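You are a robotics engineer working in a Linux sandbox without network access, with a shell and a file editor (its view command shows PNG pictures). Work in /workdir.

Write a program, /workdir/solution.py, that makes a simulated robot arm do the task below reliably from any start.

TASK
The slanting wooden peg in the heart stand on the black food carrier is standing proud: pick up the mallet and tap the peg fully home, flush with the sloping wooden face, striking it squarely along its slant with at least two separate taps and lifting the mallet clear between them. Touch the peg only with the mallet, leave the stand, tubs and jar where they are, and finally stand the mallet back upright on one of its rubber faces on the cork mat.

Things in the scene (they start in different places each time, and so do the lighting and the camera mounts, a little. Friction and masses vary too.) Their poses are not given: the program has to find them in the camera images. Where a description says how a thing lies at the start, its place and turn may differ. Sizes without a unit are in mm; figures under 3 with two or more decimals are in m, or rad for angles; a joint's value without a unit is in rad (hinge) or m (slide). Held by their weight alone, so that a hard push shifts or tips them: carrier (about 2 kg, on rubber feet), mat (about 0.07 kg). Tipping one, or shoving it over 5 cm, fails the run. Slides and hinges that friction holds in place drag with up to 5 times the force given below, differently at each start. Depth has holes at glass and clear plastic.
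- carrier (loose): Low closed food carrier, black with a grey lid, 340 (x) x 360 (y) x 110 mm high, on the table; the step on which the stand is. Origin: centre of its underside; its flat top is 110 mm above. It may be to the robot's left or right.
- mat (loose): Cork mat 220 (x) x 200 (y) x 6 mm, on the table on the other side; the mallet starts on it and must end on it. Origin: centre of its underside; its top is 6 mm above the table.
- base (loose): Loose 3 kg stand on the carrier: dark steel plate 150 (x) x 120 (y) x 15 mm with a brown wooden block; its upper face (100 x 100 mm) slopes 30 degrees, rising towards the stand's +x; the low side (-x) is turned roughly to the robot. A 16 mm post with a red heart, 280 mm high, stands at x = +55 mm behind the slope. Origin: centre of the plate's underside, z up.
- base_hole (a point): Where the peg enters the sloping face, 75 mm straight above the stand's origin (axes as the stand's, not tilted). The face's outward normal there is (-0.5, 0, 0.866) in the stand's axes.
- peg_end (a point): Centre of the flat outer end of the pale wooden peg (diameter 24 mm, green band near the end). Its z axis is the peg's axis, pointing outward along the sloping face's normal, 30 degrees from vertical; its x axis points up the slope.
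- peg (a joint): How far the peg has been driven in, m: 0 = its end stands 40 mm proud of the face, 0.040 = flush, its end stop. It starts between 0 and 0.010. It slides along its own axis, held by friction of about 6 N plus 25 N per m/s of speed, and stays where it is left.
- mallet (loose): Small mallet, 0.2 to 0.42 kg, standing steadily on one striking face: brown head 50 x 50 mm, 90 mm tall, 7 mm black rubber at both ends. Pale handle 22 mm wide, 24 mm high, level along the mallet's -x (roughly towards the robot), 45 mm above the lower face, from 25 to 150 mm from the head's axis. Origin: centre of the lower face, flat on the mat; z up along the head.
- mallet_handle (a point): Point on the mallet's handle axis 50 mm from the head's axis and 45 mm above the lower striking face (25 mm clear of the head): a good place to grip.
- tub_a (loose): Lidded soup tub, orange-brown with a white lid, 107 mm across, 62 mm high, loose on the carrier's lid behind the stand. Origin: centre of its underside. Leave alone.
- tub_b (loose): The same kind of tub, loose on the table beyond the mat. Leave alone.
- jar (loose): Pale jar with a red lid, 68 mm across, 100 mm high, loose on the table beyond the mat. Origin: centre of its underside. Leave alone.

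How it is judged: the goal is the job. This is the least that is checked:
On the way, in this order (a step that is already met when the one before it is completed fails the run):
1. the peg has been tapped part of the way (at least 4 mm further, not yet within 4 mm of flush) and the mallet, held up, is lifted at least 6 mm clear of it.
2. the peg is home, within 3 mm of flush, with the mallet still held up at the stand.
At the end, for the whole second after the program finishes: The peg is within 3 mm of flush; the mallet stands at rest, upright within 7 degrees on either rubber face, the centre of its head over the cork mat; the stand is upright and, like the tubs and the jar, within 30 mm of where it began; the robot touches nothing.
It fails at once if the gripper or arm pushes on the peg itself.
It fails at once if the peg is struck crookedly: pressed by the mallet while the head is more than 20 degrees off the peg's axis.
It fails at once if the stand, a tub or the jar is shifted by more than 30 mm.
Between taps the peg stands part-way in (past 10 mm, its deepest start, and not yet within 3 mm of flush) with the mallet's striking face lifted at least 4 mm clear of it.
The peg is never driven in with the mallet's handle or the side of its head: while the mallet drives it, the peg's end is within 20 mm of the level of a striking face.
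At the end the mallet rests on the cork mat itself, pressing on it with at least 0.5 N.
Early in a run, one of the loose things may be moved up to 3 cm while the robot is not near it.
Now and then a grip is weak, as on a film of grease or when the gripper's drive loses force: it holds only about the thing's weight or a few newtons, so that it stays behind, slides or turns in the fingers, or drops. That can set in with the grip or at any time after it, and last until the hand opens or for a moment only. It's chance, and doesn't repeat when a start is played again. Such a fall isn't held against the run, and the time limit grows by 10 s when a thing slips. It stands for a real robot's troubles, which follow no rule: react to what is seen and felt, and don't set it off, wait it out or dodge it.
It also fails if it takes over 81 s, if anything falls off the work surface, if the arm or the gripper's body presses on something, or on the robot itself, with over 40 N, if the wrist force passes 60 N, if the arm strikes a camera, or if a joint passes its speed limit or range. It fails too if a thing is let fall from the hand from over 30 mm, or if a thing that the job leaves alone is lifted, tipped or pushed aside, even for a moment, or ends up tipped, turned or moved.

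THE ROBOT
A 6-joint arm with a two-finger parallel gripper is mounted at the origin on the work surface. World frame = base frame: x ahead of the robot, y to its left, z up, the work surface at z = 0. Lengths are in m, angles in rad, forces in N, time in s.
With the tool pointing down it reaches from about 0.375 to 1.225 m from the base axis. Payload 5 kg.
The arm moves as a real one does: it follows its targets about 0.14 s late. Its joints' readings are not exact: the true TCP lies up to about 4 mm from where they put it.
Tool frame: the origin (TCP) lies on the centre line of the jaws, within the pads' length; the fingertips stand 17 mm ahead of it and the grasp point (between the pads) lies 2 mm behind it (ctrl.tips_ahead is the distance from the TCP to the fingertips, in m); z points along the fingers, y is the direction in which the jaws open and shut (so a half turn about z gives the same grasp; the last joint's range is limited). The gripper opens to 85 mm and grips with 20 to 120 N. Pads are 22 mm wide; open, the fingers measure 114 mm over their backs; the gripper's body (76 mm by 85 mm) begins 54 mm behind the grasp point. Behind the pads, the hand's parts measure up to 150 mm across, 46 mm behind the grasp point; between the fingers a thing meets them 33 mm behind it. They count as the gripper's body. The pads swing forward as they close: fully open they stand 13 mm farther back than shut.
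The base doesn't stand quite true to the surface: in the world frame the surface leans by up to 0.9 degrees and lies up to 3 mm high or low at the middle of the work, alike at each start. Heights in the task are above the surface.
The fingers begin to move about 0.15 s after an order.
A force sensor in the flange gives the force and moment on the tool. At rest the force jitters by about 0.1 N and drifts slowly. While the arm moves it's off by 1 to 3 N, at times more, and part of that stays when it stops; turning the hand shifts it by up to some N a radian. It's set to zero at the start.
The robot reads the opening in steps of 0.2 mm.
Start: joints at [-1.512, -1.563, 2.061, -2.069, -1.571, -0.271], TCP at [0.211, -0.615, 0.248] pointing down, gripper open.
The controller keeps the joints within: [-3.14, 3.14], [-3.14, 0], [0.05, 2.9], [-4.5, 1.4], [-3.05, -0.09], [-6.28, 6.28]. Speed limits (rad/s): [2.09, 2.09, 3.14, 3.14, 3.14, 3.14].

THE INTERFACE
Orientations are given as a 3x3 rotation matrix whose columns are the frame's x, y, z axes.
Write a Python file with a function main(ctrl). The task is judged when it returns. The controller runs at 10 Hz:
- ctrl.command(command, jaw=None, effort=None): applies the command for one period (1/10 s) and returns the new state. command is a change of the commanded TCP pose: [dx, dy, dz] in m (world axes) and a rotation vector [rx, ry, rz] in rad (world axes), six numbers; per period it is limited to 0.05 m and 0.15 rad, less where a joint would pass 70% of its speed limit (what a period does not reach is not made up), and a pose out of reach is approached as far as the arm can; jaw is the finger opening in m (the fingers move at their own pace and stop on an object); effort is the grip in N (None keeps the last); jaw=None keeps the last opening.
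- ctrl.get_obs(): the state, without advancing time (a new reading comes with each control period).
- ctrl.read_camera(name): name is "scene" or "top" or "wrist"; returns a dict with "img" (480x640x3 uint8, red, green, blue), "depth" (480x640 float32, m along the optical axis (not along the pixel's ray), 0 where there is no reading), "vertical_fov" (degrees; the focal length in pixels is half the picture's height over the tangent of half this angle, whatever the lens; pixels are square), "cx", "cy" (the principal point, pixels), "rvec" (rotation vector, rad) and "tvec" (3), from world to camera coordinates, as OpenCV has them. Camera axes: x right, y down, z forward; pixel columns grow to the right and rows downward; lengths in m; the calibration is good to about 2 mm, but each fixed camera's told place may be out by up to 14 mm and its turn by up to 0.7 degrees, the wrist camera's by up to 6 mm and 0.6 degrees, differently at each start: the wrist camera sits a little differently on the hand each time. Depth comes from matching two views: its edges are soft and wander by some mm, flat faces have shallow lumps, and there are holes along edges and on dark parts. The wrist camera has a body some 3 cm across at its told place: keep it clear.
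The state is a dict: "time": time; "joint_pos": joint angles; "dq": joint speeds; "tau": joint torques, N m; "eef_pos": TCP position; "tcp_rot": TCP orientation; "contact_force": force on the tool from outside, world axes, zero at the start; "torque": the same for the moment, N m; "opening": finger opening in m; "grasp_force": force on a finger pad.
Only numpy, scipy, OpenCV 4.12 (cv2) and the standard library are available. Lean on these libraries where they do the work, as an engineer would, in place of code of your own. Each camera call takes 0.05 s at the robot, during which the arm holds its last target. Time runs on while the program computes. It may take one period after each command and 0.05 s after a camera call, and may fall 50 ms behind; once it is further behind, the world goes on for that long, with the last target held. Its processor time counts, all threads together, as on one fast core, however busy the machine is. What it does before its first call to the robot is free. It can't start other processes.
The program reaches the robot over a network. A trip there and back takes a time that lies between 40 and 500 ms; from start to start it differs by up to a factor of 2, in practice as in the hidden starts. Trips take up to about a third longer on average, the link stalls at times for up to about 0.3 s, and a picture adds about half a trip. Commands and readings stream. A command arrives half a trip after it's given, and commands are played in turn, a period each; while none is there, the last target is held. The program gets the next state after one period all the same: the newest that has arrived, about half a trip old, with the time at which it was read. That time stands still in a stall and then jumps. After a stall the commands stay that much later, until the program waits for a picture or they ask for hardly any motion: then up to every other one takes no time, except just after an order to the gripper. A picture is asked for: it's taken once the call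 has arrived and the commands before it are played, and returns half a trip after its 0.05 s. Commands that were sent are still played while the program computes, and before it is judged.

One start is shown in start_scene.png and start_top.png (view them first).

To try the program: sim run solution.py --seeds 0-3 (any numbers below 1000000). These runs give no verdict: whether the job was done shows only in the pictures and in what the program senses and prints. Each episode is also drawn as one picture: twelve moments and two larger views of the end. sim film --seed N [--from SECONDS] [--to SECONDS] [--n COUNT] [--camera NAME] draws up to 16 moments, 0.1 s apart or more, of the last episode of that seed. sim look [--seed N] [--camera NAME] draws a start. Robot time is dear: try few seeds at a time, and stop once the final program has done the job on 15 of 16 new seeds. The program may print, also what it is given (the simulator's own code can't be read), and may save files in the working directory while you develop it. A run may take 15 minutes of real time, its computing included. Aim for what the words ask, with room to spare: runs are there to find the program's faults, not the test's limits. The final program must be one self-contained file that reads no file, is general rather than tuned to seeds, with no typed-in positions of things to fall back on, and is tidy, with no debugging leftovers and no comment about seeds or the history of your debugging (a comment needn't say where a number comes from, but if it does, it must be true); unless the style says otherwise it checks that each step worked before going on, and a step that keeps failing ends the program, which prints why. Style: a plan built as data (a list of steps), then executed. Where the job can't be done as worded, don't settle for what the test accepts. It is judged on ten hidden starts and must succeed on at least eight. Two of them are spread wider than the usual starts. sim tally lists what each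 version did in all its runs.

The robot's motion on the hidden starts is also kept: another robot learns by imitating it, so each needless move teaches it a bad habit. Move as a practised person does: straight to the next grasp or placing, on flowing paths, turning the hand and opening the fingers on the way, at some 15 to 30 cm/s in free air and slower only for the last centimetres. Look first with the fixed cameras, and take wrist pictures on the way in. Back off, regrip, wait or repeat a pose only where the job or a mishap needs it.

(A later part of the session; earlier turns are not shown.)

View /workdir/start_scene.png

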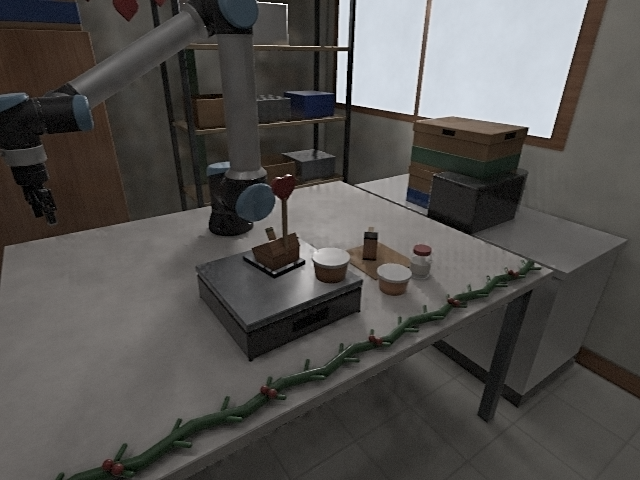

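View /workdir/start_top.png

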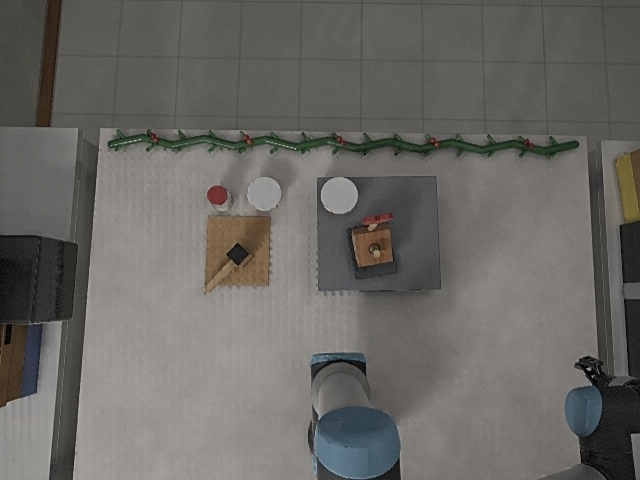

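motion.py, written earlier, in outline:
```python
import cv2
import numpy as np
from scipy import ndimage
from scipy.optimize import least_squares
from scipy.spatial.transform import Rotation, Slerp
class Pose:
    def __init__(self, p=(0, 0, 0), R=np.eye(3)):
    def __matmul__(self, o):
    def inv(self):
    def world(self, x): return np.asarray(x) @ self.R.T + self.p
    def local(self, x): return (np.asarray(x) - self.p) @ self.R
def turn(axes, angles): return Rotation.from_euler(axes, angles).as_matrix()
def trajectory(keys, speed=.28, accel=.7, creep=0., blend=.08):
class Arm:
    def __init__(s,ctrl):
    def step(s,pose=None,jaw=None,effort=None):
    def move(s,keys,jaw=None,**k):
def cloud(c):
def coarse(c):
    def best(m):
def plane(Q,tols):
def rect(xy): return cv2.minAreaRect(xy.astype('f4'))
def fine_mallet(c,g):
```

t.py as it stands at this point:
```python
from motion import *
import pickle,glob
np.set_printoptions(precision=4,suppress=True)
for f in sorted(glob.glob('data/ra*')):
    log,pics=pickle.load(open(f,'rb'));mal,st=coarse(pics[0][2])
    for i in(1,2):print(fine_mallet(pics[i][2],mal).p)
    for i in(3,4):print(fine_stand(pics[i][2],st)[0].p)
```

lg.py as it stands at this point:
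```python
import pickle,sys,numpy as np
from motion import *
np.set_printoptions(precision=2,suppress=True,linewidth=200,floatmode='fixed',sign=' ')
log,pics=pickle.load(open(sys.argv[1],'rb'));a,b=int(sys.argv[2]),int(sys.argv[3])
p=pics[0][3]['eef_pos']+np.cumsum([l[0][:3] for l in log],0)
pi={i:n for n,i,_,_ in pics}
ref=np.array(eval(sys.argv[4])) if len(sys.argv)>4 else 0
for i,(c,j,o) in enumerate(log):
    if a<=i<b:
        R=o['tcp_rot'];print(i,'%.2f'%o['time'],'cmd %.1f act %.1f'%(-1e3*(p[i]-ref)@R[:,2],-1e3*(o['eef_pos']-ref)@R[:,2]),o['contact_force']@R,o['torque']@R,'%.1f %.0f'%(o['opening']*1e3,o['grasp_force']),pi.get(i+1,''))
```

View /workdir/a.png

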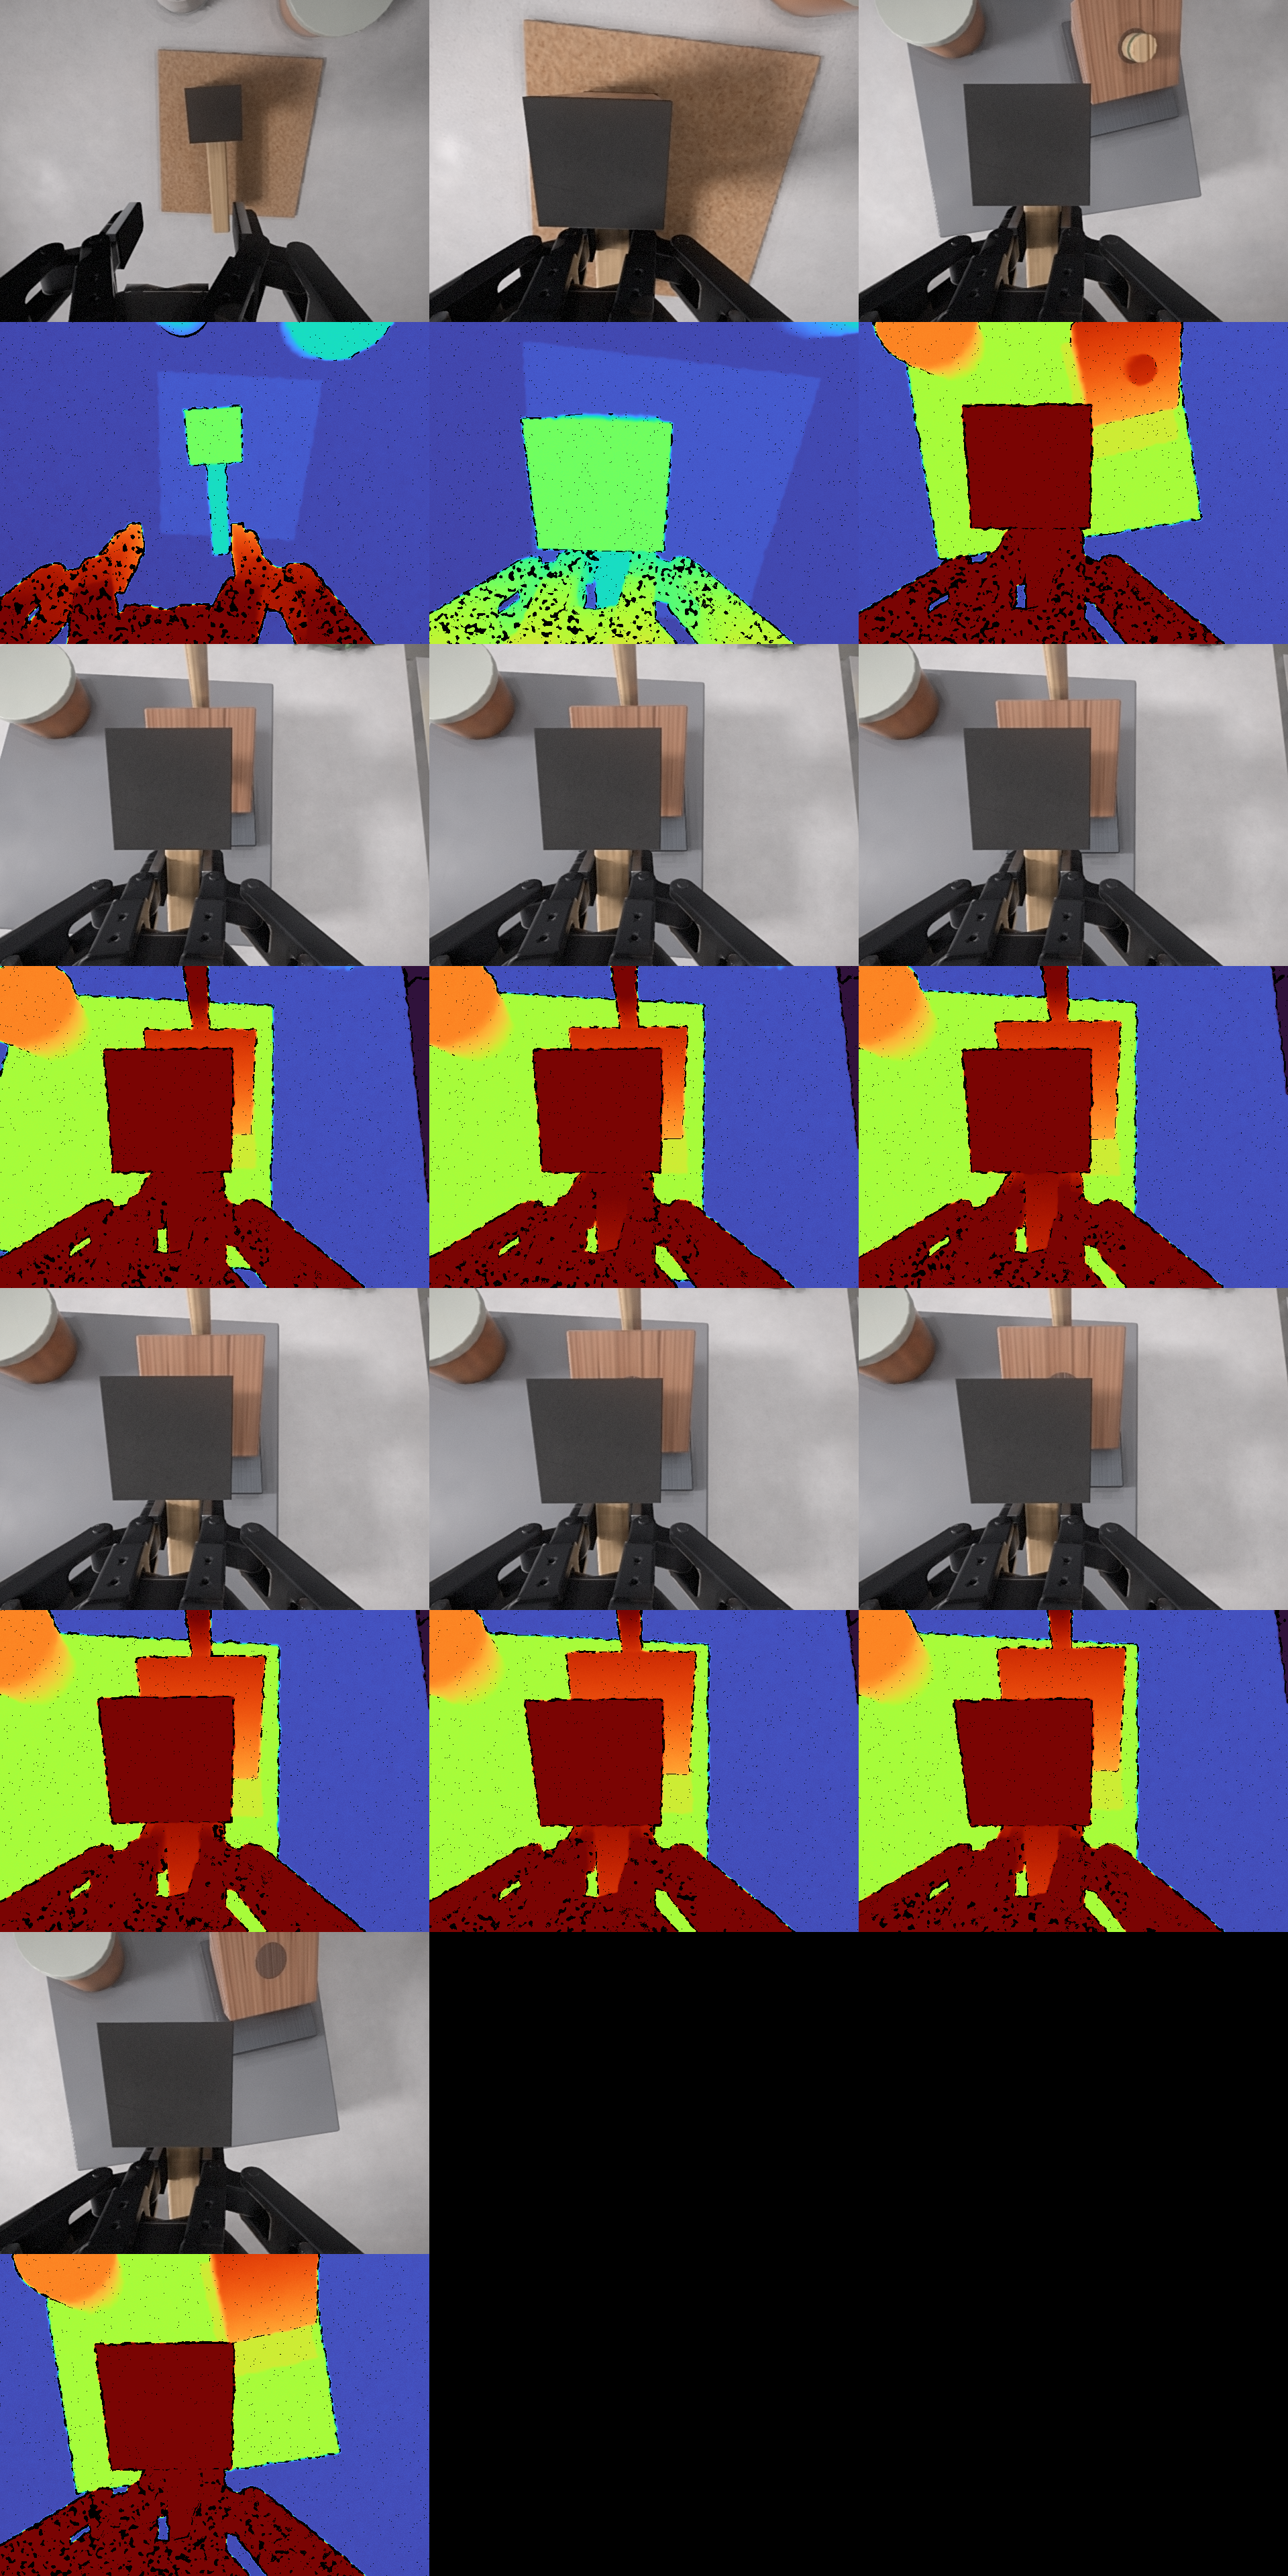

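```bash
cd /workdir; cat > t.py <<'E'
from motion import *
import pickle,glob
np.set_printoptions(precision=1,suppress=True)
CAM=Pose([0.07853552,0.01387326,-0.12560754],[[-1.21070535e-03,-9.52384957e-01,-3.04895765e-01],[9.99999239e-01,-1.22538207e-03,-1.43225935e-04],[-2.37207578e-04,-3.04895706e-01,9.52385716e-01]])
for f in sorted(glob.glob('data/rb*')):
    log,pics=pickle.load(open(f,'rb'));mal,st=coarse(pics[0][2]);print(f)
    F=None
    for n,i,c,o in pics[2:]:
        cam=Pose(c['tvec'],cv2.Rodrigues(c['rvec'])[0]).inv();T=cam@CAM.inv()@Pose(R=DOWN)
        A=cloud(c);P=T.local(A[c['depth']>0]);Q=P[(P[:,0]>.03)&(P[:,0]<.09)&(abs(P[:,1])<.03)&(P[:,2]>.015)&(P[:,2]<.06)]
        c0,nn,Q=plane(Q,(.005,.002,.001,.001));print(i,'head',c0*1e3,np.degrees(nn[:2]),len(Q),end=' ')
        if i<80:print();continue
        if F is None:F,h=fine_stand(c,st)
        hsv=cv2.cvtColor(c['img'],cv2.COLOR_RGB2HSV);wood=(hsv[...,0]>4)&(hsv[...,0]<25)&(hsv[...,1]>50)
        L=F.local(A[wood&(c['depth']>.14)]);L=L[(abs(L[:,:2]).max(1)<.08)&(abs(L[:,2])<.015)];z=np.median(L[:,2]);L=L[abs(L[:,2]-z)<.001]
        B=A[(c['depth']>.14)&(abs(A[...,2]-.11)<.008)]
        print('face z %.1f'%(z*1e3),'xmax',np.percentile(L[:,0],99.5).round(4)*1e3,'y',np.percentile(L[:,1],[.5,99.5])*1e3,'lid',np.median(B[:,2]).round(4))
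E
python3 t.py; python3 lg.py data/rb_44633.pkl 75 165 [0.4729,0.2278,0.1858] | awk '{ if ($0 ~ /./) print }'; sim film --seed 1 --from 8 --to 22 --n 16 --camera scene
```

```text
data/rb_30299.pkl
71 head [53.9 -0.5 46.9] [-0.5  0.5] 31735 
93 head [53.9 -0.6 46.7] [-0.3  0.5] 30296 face [-0.5 -0.1  0.9] 30.13585298302557 13352 ((-0.0011074282228946686, 0.000408317893743515), (0.08513858169317245, 0.09924861788749695), 2.7034013271331787) peg [-0. -0.  0.] 1043
face z -0.0 xmax 49.0 y [-47.2  48.2] lid 0.1062
102 head [53.9 -0.4 46.7] [-0.3  0.5] 30011 face z -0.4 xmax 54.300000000000004 y [-45.1  49.9] lid 0.1063
116 head [53.9 -0.5 46.7] [-0.2  0.5] 30698 face z -0.5 xmax 54.6 y [-45.6  49.8] lid 0.1063
130 head [54.  -0.5 46.7] [-0.3  0.4] 30580 face z -0.6 xmax 54.9 y [-45.8  50. ] lid 0.1063
143 head [54.  -0.4 46.7] [-0.3  0.4] 30793 face z -0.6 xmax 54.4 y [-46.1  50. ] lid 0.1064
156 head [54.  -0.5 46.7] [-0.3  0.4] 30908 face z -1.4 xmax 55.7 y [-46.1  49.9] lid 0.1064
169 head [53.9 -0.5 46.7] [-0.2  0.5] 30773 face z -3.3 xmax 59.1 y [-45.9  49.7] lid 0.1064
178 head [54.  -0.5 46.7] [-0.3  0.5] 30432 face z -2.9 xmax 52.8 y [-47.3  47.8] lid 0.1061
data/rb_44633.pkl
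73 head [54.5 -2.8 46.6] [-0.5 -0.4] 29028 
96 head [54.1 -1.8 46.4] [-0.3 -0.4] 30710 face [-0.4 -0.2  0.9] 29.857414832976456 14804 ((-0.0017234161496162415, 0.0006418414413928986), (0.10204445570707321, 0.0826585441827774), 86.86521911621094) peg [-0.  0.  0.] 1160
face z -0.0 xmax 48.099999999999994 y [-47.7  47.6] lid 0.1104
105 head [54.4 -2.  46.4] [-0.2 -0.4] 32009 face z -0.9 xmax 53.699999999999996 y [-47.1  47.9] lid 0.1091
119 head [54.3 -1.9 46.4] [-0.3 -0.4] 32150 face z -1.4 xmax 55.5 y [-47.1  48. ] lid 0.1091
133 head [54.3 -1.9 46.4] [-0.3 -0.4] 32172 face z -2.0 xmax 56.300000000000004 y [-47.8  47.5] lid 0.1091
146 head [54.3 -1.9 46.4] [-0.3 -0.4] 32244 face z -2.5 xmax 56.800000000000004 y [-48.   47.8] lid 0.109
159 head [54.3 -2.  46.4] [-0.3 -0.4] 32313 face z -2.9 xmax 57.6 y [-48.   47.7] lid 0.109
172 head [54.3 -2.  46.4] [-0.3 -0.4] 32298 face z -4.0 xmax 59.6 y [-48.2  47.5] lid 0.109
182 head [54.3 -1.6 46.4] [-0.3 -0.4] 30666 face z -3.1 xmax 53.1 y [-48.1  46.9] lid 0.1103
data/rb_75465.pkl
71 head [54.2  2.1 46.5] [-0.4  0.1] 32226 
108 head [56.4  3.6 34.4] [ 8.3 -0.1] 28045 face [-0.5 -0.   0.9] 30.122660637302218 14971 ((-0.009402921423316002, 0.0014948993921279907), (0.09564070403575897, 0.09398892521858215), 79.42923736572266) peg [-0. -0.  0.] 1159
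face z -0.0 xmax 43.9 y [-47.7  47.4] lid 0.1123
118 head [56.4  3.7 34.3] [ 8.2 -0.1] 28109 face z -0.2 xmax 53.6 y [-49.5  46. ] lid 0.1122
131 head [56.4  3.6 34.4] [ 8.2 -0.1] 28295 face z -0.8 xmax 55.5 y [-49.8  45.3] lid 0.1121
145 head [56.5  3.7 34.3] [ 8.2 -0.1] 28162 face z -2.6 xmax 58.7 y [-50.9  44.1] lid 0.1121
158 head [55.4  3.7 37.7] [ 5.  -0.2] 29513 face z -6.0 xmax 64.0 y [-51.6  42.8] lid 0.1121
171 head [55.   3.7 39.3] [ 3.4 -0.2] 29764 face z -8.0 xmax 66.60000000000001 y [-52.9  42.2] lid 0.1121
184 head [55.   3.6 39.3] [ 3.4 -0.2] 29788 face z -9.7 xmax 70.0 y [-53.5  41.3] lid 0.1121
195 head [55.   3.7 39.3] [ 3.4 -0.1] 29691 face z -9.5 xmax 45.900000000000006 y [-51.9  43.2] lid 0.1123
75 8.22 cmd -103.4 act -130.6 [-7.51  5.36  4.14] [-0.19 -0.42 -0.05] 20.1 117 
76 8.32 cmd -79.3 act -121.8 [-5.98  6.70  4.30] [-0.20 -0.37 -0.04] 20.1 117 
77 8.43 cmd -51.6 act -106.6 [-6.41  5.41  4.90] [-0.19 -0.37 -0.05] 20.1 117 
78 8.53 cmd -24.0 act -85.1 [-7.47  4.78  5.81] [-0.20 -0.37 -0.06] 20.1 117 
79 8.62 cmd 3.6 act -59.5 [-6.46  6.40  5.26] [-0.19 -0.38 -0.05] 20.1 117 
80 8.72 cmd 31.1 act -32.3 [-6.15  4.65  3.38] [-0.19 -0.37 -0.05] 20.1 117 
81 8.82 cmd 56.6 act -4.8 [-6.52  5.13  5.59] [-0.23 -0.32 -0.05] 20.1 117 
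82 8.93 cmd 73.6 act 22.5 [-6.35  6.22  3.11] [-0.29 -0.24 -0.05] 20.1 117 
83 9.03 cmd 82.3 act 47.7 [-5.55  6.78  2.30] [-0.36 -0.21 -0.04] 20.1 117 
84 9.12 cmd 87.0 act 66.9 [-6.25  5.49  1.66] [-0.27 -0.30 -0.05] 20.1 117 
85 9.22 cmd 89.3 act 79.7 [-7.92  6.97  3.13] [-0.35 -0.41 -0.04] 20.1 117 
86 9.32 cmd 92.3 act 87.9 [-7.84  5.96  3.27] [-0.35 -0.55 -0.04] 20.1 117 
87 9.43 cmd 96.0 act 93.3 [-10.14   5.62   1.96] [-0.31 -0.75 -0.07] 20.1 117 
88 9.53 cmd 100.2 act 97.8 [-10.61   5.48   3.49] [-0.28 -0.83 -0.08] 20.1 117 
89 9.62 cmd 104.6 act 102.4 [-10.13   5.14   2.68] [-0.27 -0.95 -0.09] 20.1 117 
90 9.72 cmd 109.0 act 107.1 [-12.62   5.85   3.47] [-0.29 -1.06 -0.09] 20.1 117 
91 9.82 cmd 113.1 act 111.7 [-13.10   5.33   3.13] [-0.26 -1.20 -0.10] 20.1 117 
92 9.93 cmd 116.8 act 116.0 [-14.70   4.16   3.09] [-0.15 -1.31 -0.12] 20.1 117 
93 10.03 cmd 119.9 act 119.5 [-15.55   1.89   3.99] [-0.01 -1.42 -0.13] 20.1 117 
94 10.12 cmd 122.1 act 121.8 [-14.86   2.43   2.94] [ 0.04 -1.45 -0.13] 20.1 117 
95 10.22 cmd 123.5 act 123.2 [-16.55   2.60   1.85] [ 0.03 -1.51 -0.13] 20.1 117 wrist
96 10.54 cmd 123.5 act 124.1 [-16.14   3.39   2.04] [-0.10 -1.54 -0.13] 20.1 117 
97 10.64 cmd 120.8 act 124.1 [-16.30   4.59   1.80] [-0.16 -1.54 -0.13] 20.1 117 
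98 10.74 cmd 117.0 act 124.2 [-16.20   4.33   1.29] [-0.19 -1.58 -0.12] 20.1 117 
99 10.84 cmd 112.4 act 124.0 [-16.74   4.18   1.24] [-0.18 -1.64 -0.12] 20.1 117 
100 10.94 cmd 108.9 act 123.2 [-16.61   4.65   1.14] [-0.19 -1.75 -0.12] 20.1 117 
101 11.04 cmd 102.5 act 121.1 [-16.53   4.06  -0.15] [-0.08 -1.88 -0.12] 20.1 117 
102 11.14 cmd 96.5 act 116.8 [-18.29   2.57  -1.26] [-0.05 -2.10 -0.12] 20.1 117 
103 11.24 cmd 94.9 act 109.2 [-17.68   2.27  -0.07] [ 0.02 -2.11 -0.14] 20.1 117 
104 11.34 cmd 95.3 act 101.4 [-17.56   1.75   0.73] [-0.01 -2.16 -0.13] 20.1 117 wrist
105 11.64 cmd 92.8 act 95.3 [-17.09   2.68  -0.75] [-0.07 -2.13 -0.13] 20.1 117 
106 11.74 cmd 86.2 act 94.9 [-16.99   3.45  -0.65] [-0.08 -2.13 -0.11] 20.1 117 
107 11.84 cmd 79.2 act 92.5 [-17.49   3.56  -0.95] [-0.09 -2.14 -0.13] 20.1 117 
108 11.94 cmd 72.3 act 87.3 [-16.65   3.09  -0.20] [-0.08 -2.13 -0.13] 20.1 117 
109 12.04 cmd 65.6 act 80.8 [-17.42   2.77  -0.37] [-0.06 -2.14 -0.12] 20.1 117 
110 12.14 cmd 62.9 act 74.0 [-20.60   2.34 -12.31] [ 0.19 -2.56 -0.17] 20.1 119 
111 12.24 cmd 63.0 act 68.3 [-18.66   1.29 -13.09] [ 0.29 -2.12 -0.18] 20.1 119 
112 12.34 cmd 63.0 act 64.8 [-17.76   1.90 -12.52] [ 0.10 -1.89 -0.14] 20.1 119 
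113 12.44 cmd 63.0 act 63.6 [-18.22   1.88 -12.07] [ 0.05 -1.96 -0.15] 20.1 119 
114 12.54 cmd 65.5 act 63.3 [-18.14   2.56 -11.88] [ 0.06 -2.01 -0.15] 20.1 119 
115 12.64 cmd 73.0 act 63.6 [-14.68   2.89  -3.44] [-0.11 -1.40 -0.12] 20.1 118 
116 12.74 cmd 80.4 act 65.5 [-16.70   2.73   0.53] [-0.05 -2.16 -0.13] 20.1 118 
117 12.84 cmd 82.9 act 71.1 [-17.31   2.91  -0.02] [-0.07 -2.15 -0.13] 20.1 118 
118 12.94 cmd 82.9 act 77.4 [-17.19   3.40  -0.36] [-0.09 -2.14 -0.12] 20.1 118 wrist
119 13.26 cmd 80.4 act 82.6 [-17.05   3.15   0.24] [-0.09 -2.14 -0.13] 20.1 118 
120 13.36 cmd 73.8 act 82.3 [-17.27   2.86  -0.49] [-0.08 -2.14 -0.13] 20.1 118 
121 13.46 cmd 66.9 act 80.0 [-17.35   2.16  -1.12] [-0.06 -2.14 -0.13] 20.1 118 
122 13.56 cmd 60.1 act 74.9 [-17.53   3.17  -0.49] [-0.08 -2.16 -0.12] 20.1 118 
123 13.66 cmd 53.5 act 68.5 [-17.29   3.09  -0.46] [-0.07 -2.15 -0.13] 20.1 118 
124 13.76 cmd 50.9 act 61.8 [-19.78   1.85 -12.39] [ 0.24 -2.31 -0.17] 20.1 119 
125 13.86 cmd 51.0 act 56.2 [-18.82   1.38 -13.51] [ 0.30 -2.08 -0.18] 20.1 119 
126 13.96 cmd 51.0 act 52.7 [-18.85   1.40 -13.38] [ 0.14 -1.90 -0.16] 20.1 119 
127 14.06 cmd 51.0 act 51.5 [-18.10   1.58 -12.04] [ 0.10 -1.94 -0.16] 20.1 119 
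128 14.16 cmd 53.5 act 51.3 [-18.25   1.96 -12.05] [ 0.12 -1.99 -0.16] 20.1 119 
129 14.26 cmd 61.0 act 51.5 [-14.71   2.38  -4.18] [-0.03 -1.21 -0.13] 20.1 118 
130 14.36 cmd 68.4 act 53.2 [-17.27   2.91   0.88] [-0.08 -2.17 -0.13] 20.1 118 
131 14.46 cmd 70.9 act 58.6 [-17.47   3.35   0.70] [-0.09 -2.17 -0.12] 20.1 118 
132 14.56 cmd 70.9 act 65.0 [-17.73   3.17  -0.17] [-0.09 -2.16 -0.13] 20.1 118 wrist
133 14.88 cmd 68.1 act 70.6 [-17.00   3.10   0.41] [-0.10 -2.13 -0.11] 20.1 118 
134 14.97 cmd 61.0 act 70.2 [-17.13   2.72   0.06] [-0.08 -2.15 -0.13] 20.1 118 
135 15.07 cmd 53.8 act 67.7 [-17.11   3.06  -1.57] [-0.08 -2.13 -0.12] 20.1 118 
136 15.18 cmd 46.8 act 62.3 [-16.82   2.86  -0.94] [-0.07 -2.14 -0.12] 20.1 118 
137 15.28 cmd 43.9 act 55.5 [-17.05   3.22  -0.08] [-0.08 -2.13 -0.13] 20.1 118 
138 15.38 cmd 43.9 act 49.3 [-19.14   2.57 -12.62] [ 0.25 -2.09 -0.18] 20.1 119 
139 15.47 cmd 44.0 act 45.7 [-19.65   1.92 -12.25] [ 0.21 -2.21 -0.17] 20.1 119 
140 15.57 cmd 44.0 act 44.5 [-19.40   2.89 -12.40] [ 0.13 -2.25 -0.17] 20.1 119 
141 15.68 cmd 46.5 act 44.2 [-18.84   2.78 -11.58] [ 0.14 -2.30 -0.16] 20.1 119 
142 15.78 cmd 54.0 act 44.5 [-15.23   2.84  -2.06] [-0.08 -1.51 -0.13] 20.1 118 
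143 15.88 cmd 61.4 act 46.5 [-17.00   2.46   0.73] [-0.05 -2.17 -0.12] 20.1 118 
144 15.97 cmd 63.9 act 52.1 [-16.85   2.20   0.91] [-0.07 -2.13 -0.12] 20.1 118 
145 16.07 cmd 63.9 act 58.5 [-16.64   3.02  -0.27] [-0.07 -2.12 -0.13] 20.1 118 wrist
146 16.38 cmd 61.7 act 63.6 [-17.60   2.81  -0.47] [-0.07 -2.14 -0.11] 20.1 118 
147 16.48 cmd 55.6 act 63.3 [-16.72   2.66  -0.10] [-0.08 -2.13 -0.12] 20.1 118 
148 16.57 cmd 49.2 act 61.3 [-17.14   3.00  -0.58] [-0.09 -2.13 -0.12] 20.1 118 
149 16.68 cmd 43.2 act 56.6 [-17.04   2.85  -0.78] [-0.08 -2.14 -0.12] 20.1 118 
150 16.77 cmd 40.9 act 50.7 [-17.16   3.16  -0.13] [-0.10 -2.15 -0.13] 20.1 118 
151 16.88 cmd 40.9 act 45.2 [-16.40   3.64  -0.20] [-0.10 -2.11 -0.12] 20.1 118 
152 16.98 cmd 40.9 act 42.3 [-20.09   1.93 -12.27] [ 0.30 -2.35 -0.20] 20.1 119 
153 17.07 cmd 41.0 act 41.3 [-19.32   1.46 -12.45] [ 0.27 -2.44 -0.17] 20.1 119 
154 17.18 cmd 43.7 act 41.1 [-19.75   1.61 -12.40] [ 0.29 -2.50 -0.18] 20.1 119 
155 17.27 cmd 52.0 act 41.5 [-15.37   3.24  -1.99] [-0.08 -1.67 -0.12] 20.1 118 
156 17.38 cmd 60.2 act 43.8 [-17.56   3.51   0.99] [-0.09 -2.16 -0.11] 20.1 118 
157 17.48 cmd 62.9 act 50.0 [-17.48   2.86   1.31] [-0.09 -2.17 -0.13] 20.1 118 
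158 17.57 cmd 62.9 act 56.9 [-17.61   2.36   0.48] [-0.07 -2.15 -0.13] 20.1 118 wrist
159 17.88 cmd 60.4 act 62.6 [-17.16   2.00   0.25] [-0.06 -2.15 -0.13] 20.1 118 
160 17.98 cmd 53.8 act 62.3 [-17.01   2.35  -0.40] [-0.08 -2.12 -0.11] 20.1 118 
161 18.08 cmd 47.0 act 60.0 [-16.45   2.61  -0.50] [-0.06 -2.11 -0.11] 20.1 118 
162 18.18 cmd 40.5 act 54.9 [-18.16   3.03  -0.13] [-0.07 -2.17 -0.13] 20.1 118 
163 18.28 cmd 37.9 act 48.6 [-16.49   3.68   0.48] [-0.10 -2.13 -0.12] 20.1 118 
164 18.38 cmd 37.9 act 42.6 [-15.90   2.81  -0.29] [-0.07 -2.13 -0.13] 20.1 118 
picture: /workdir/pics/part_0_1.png
```

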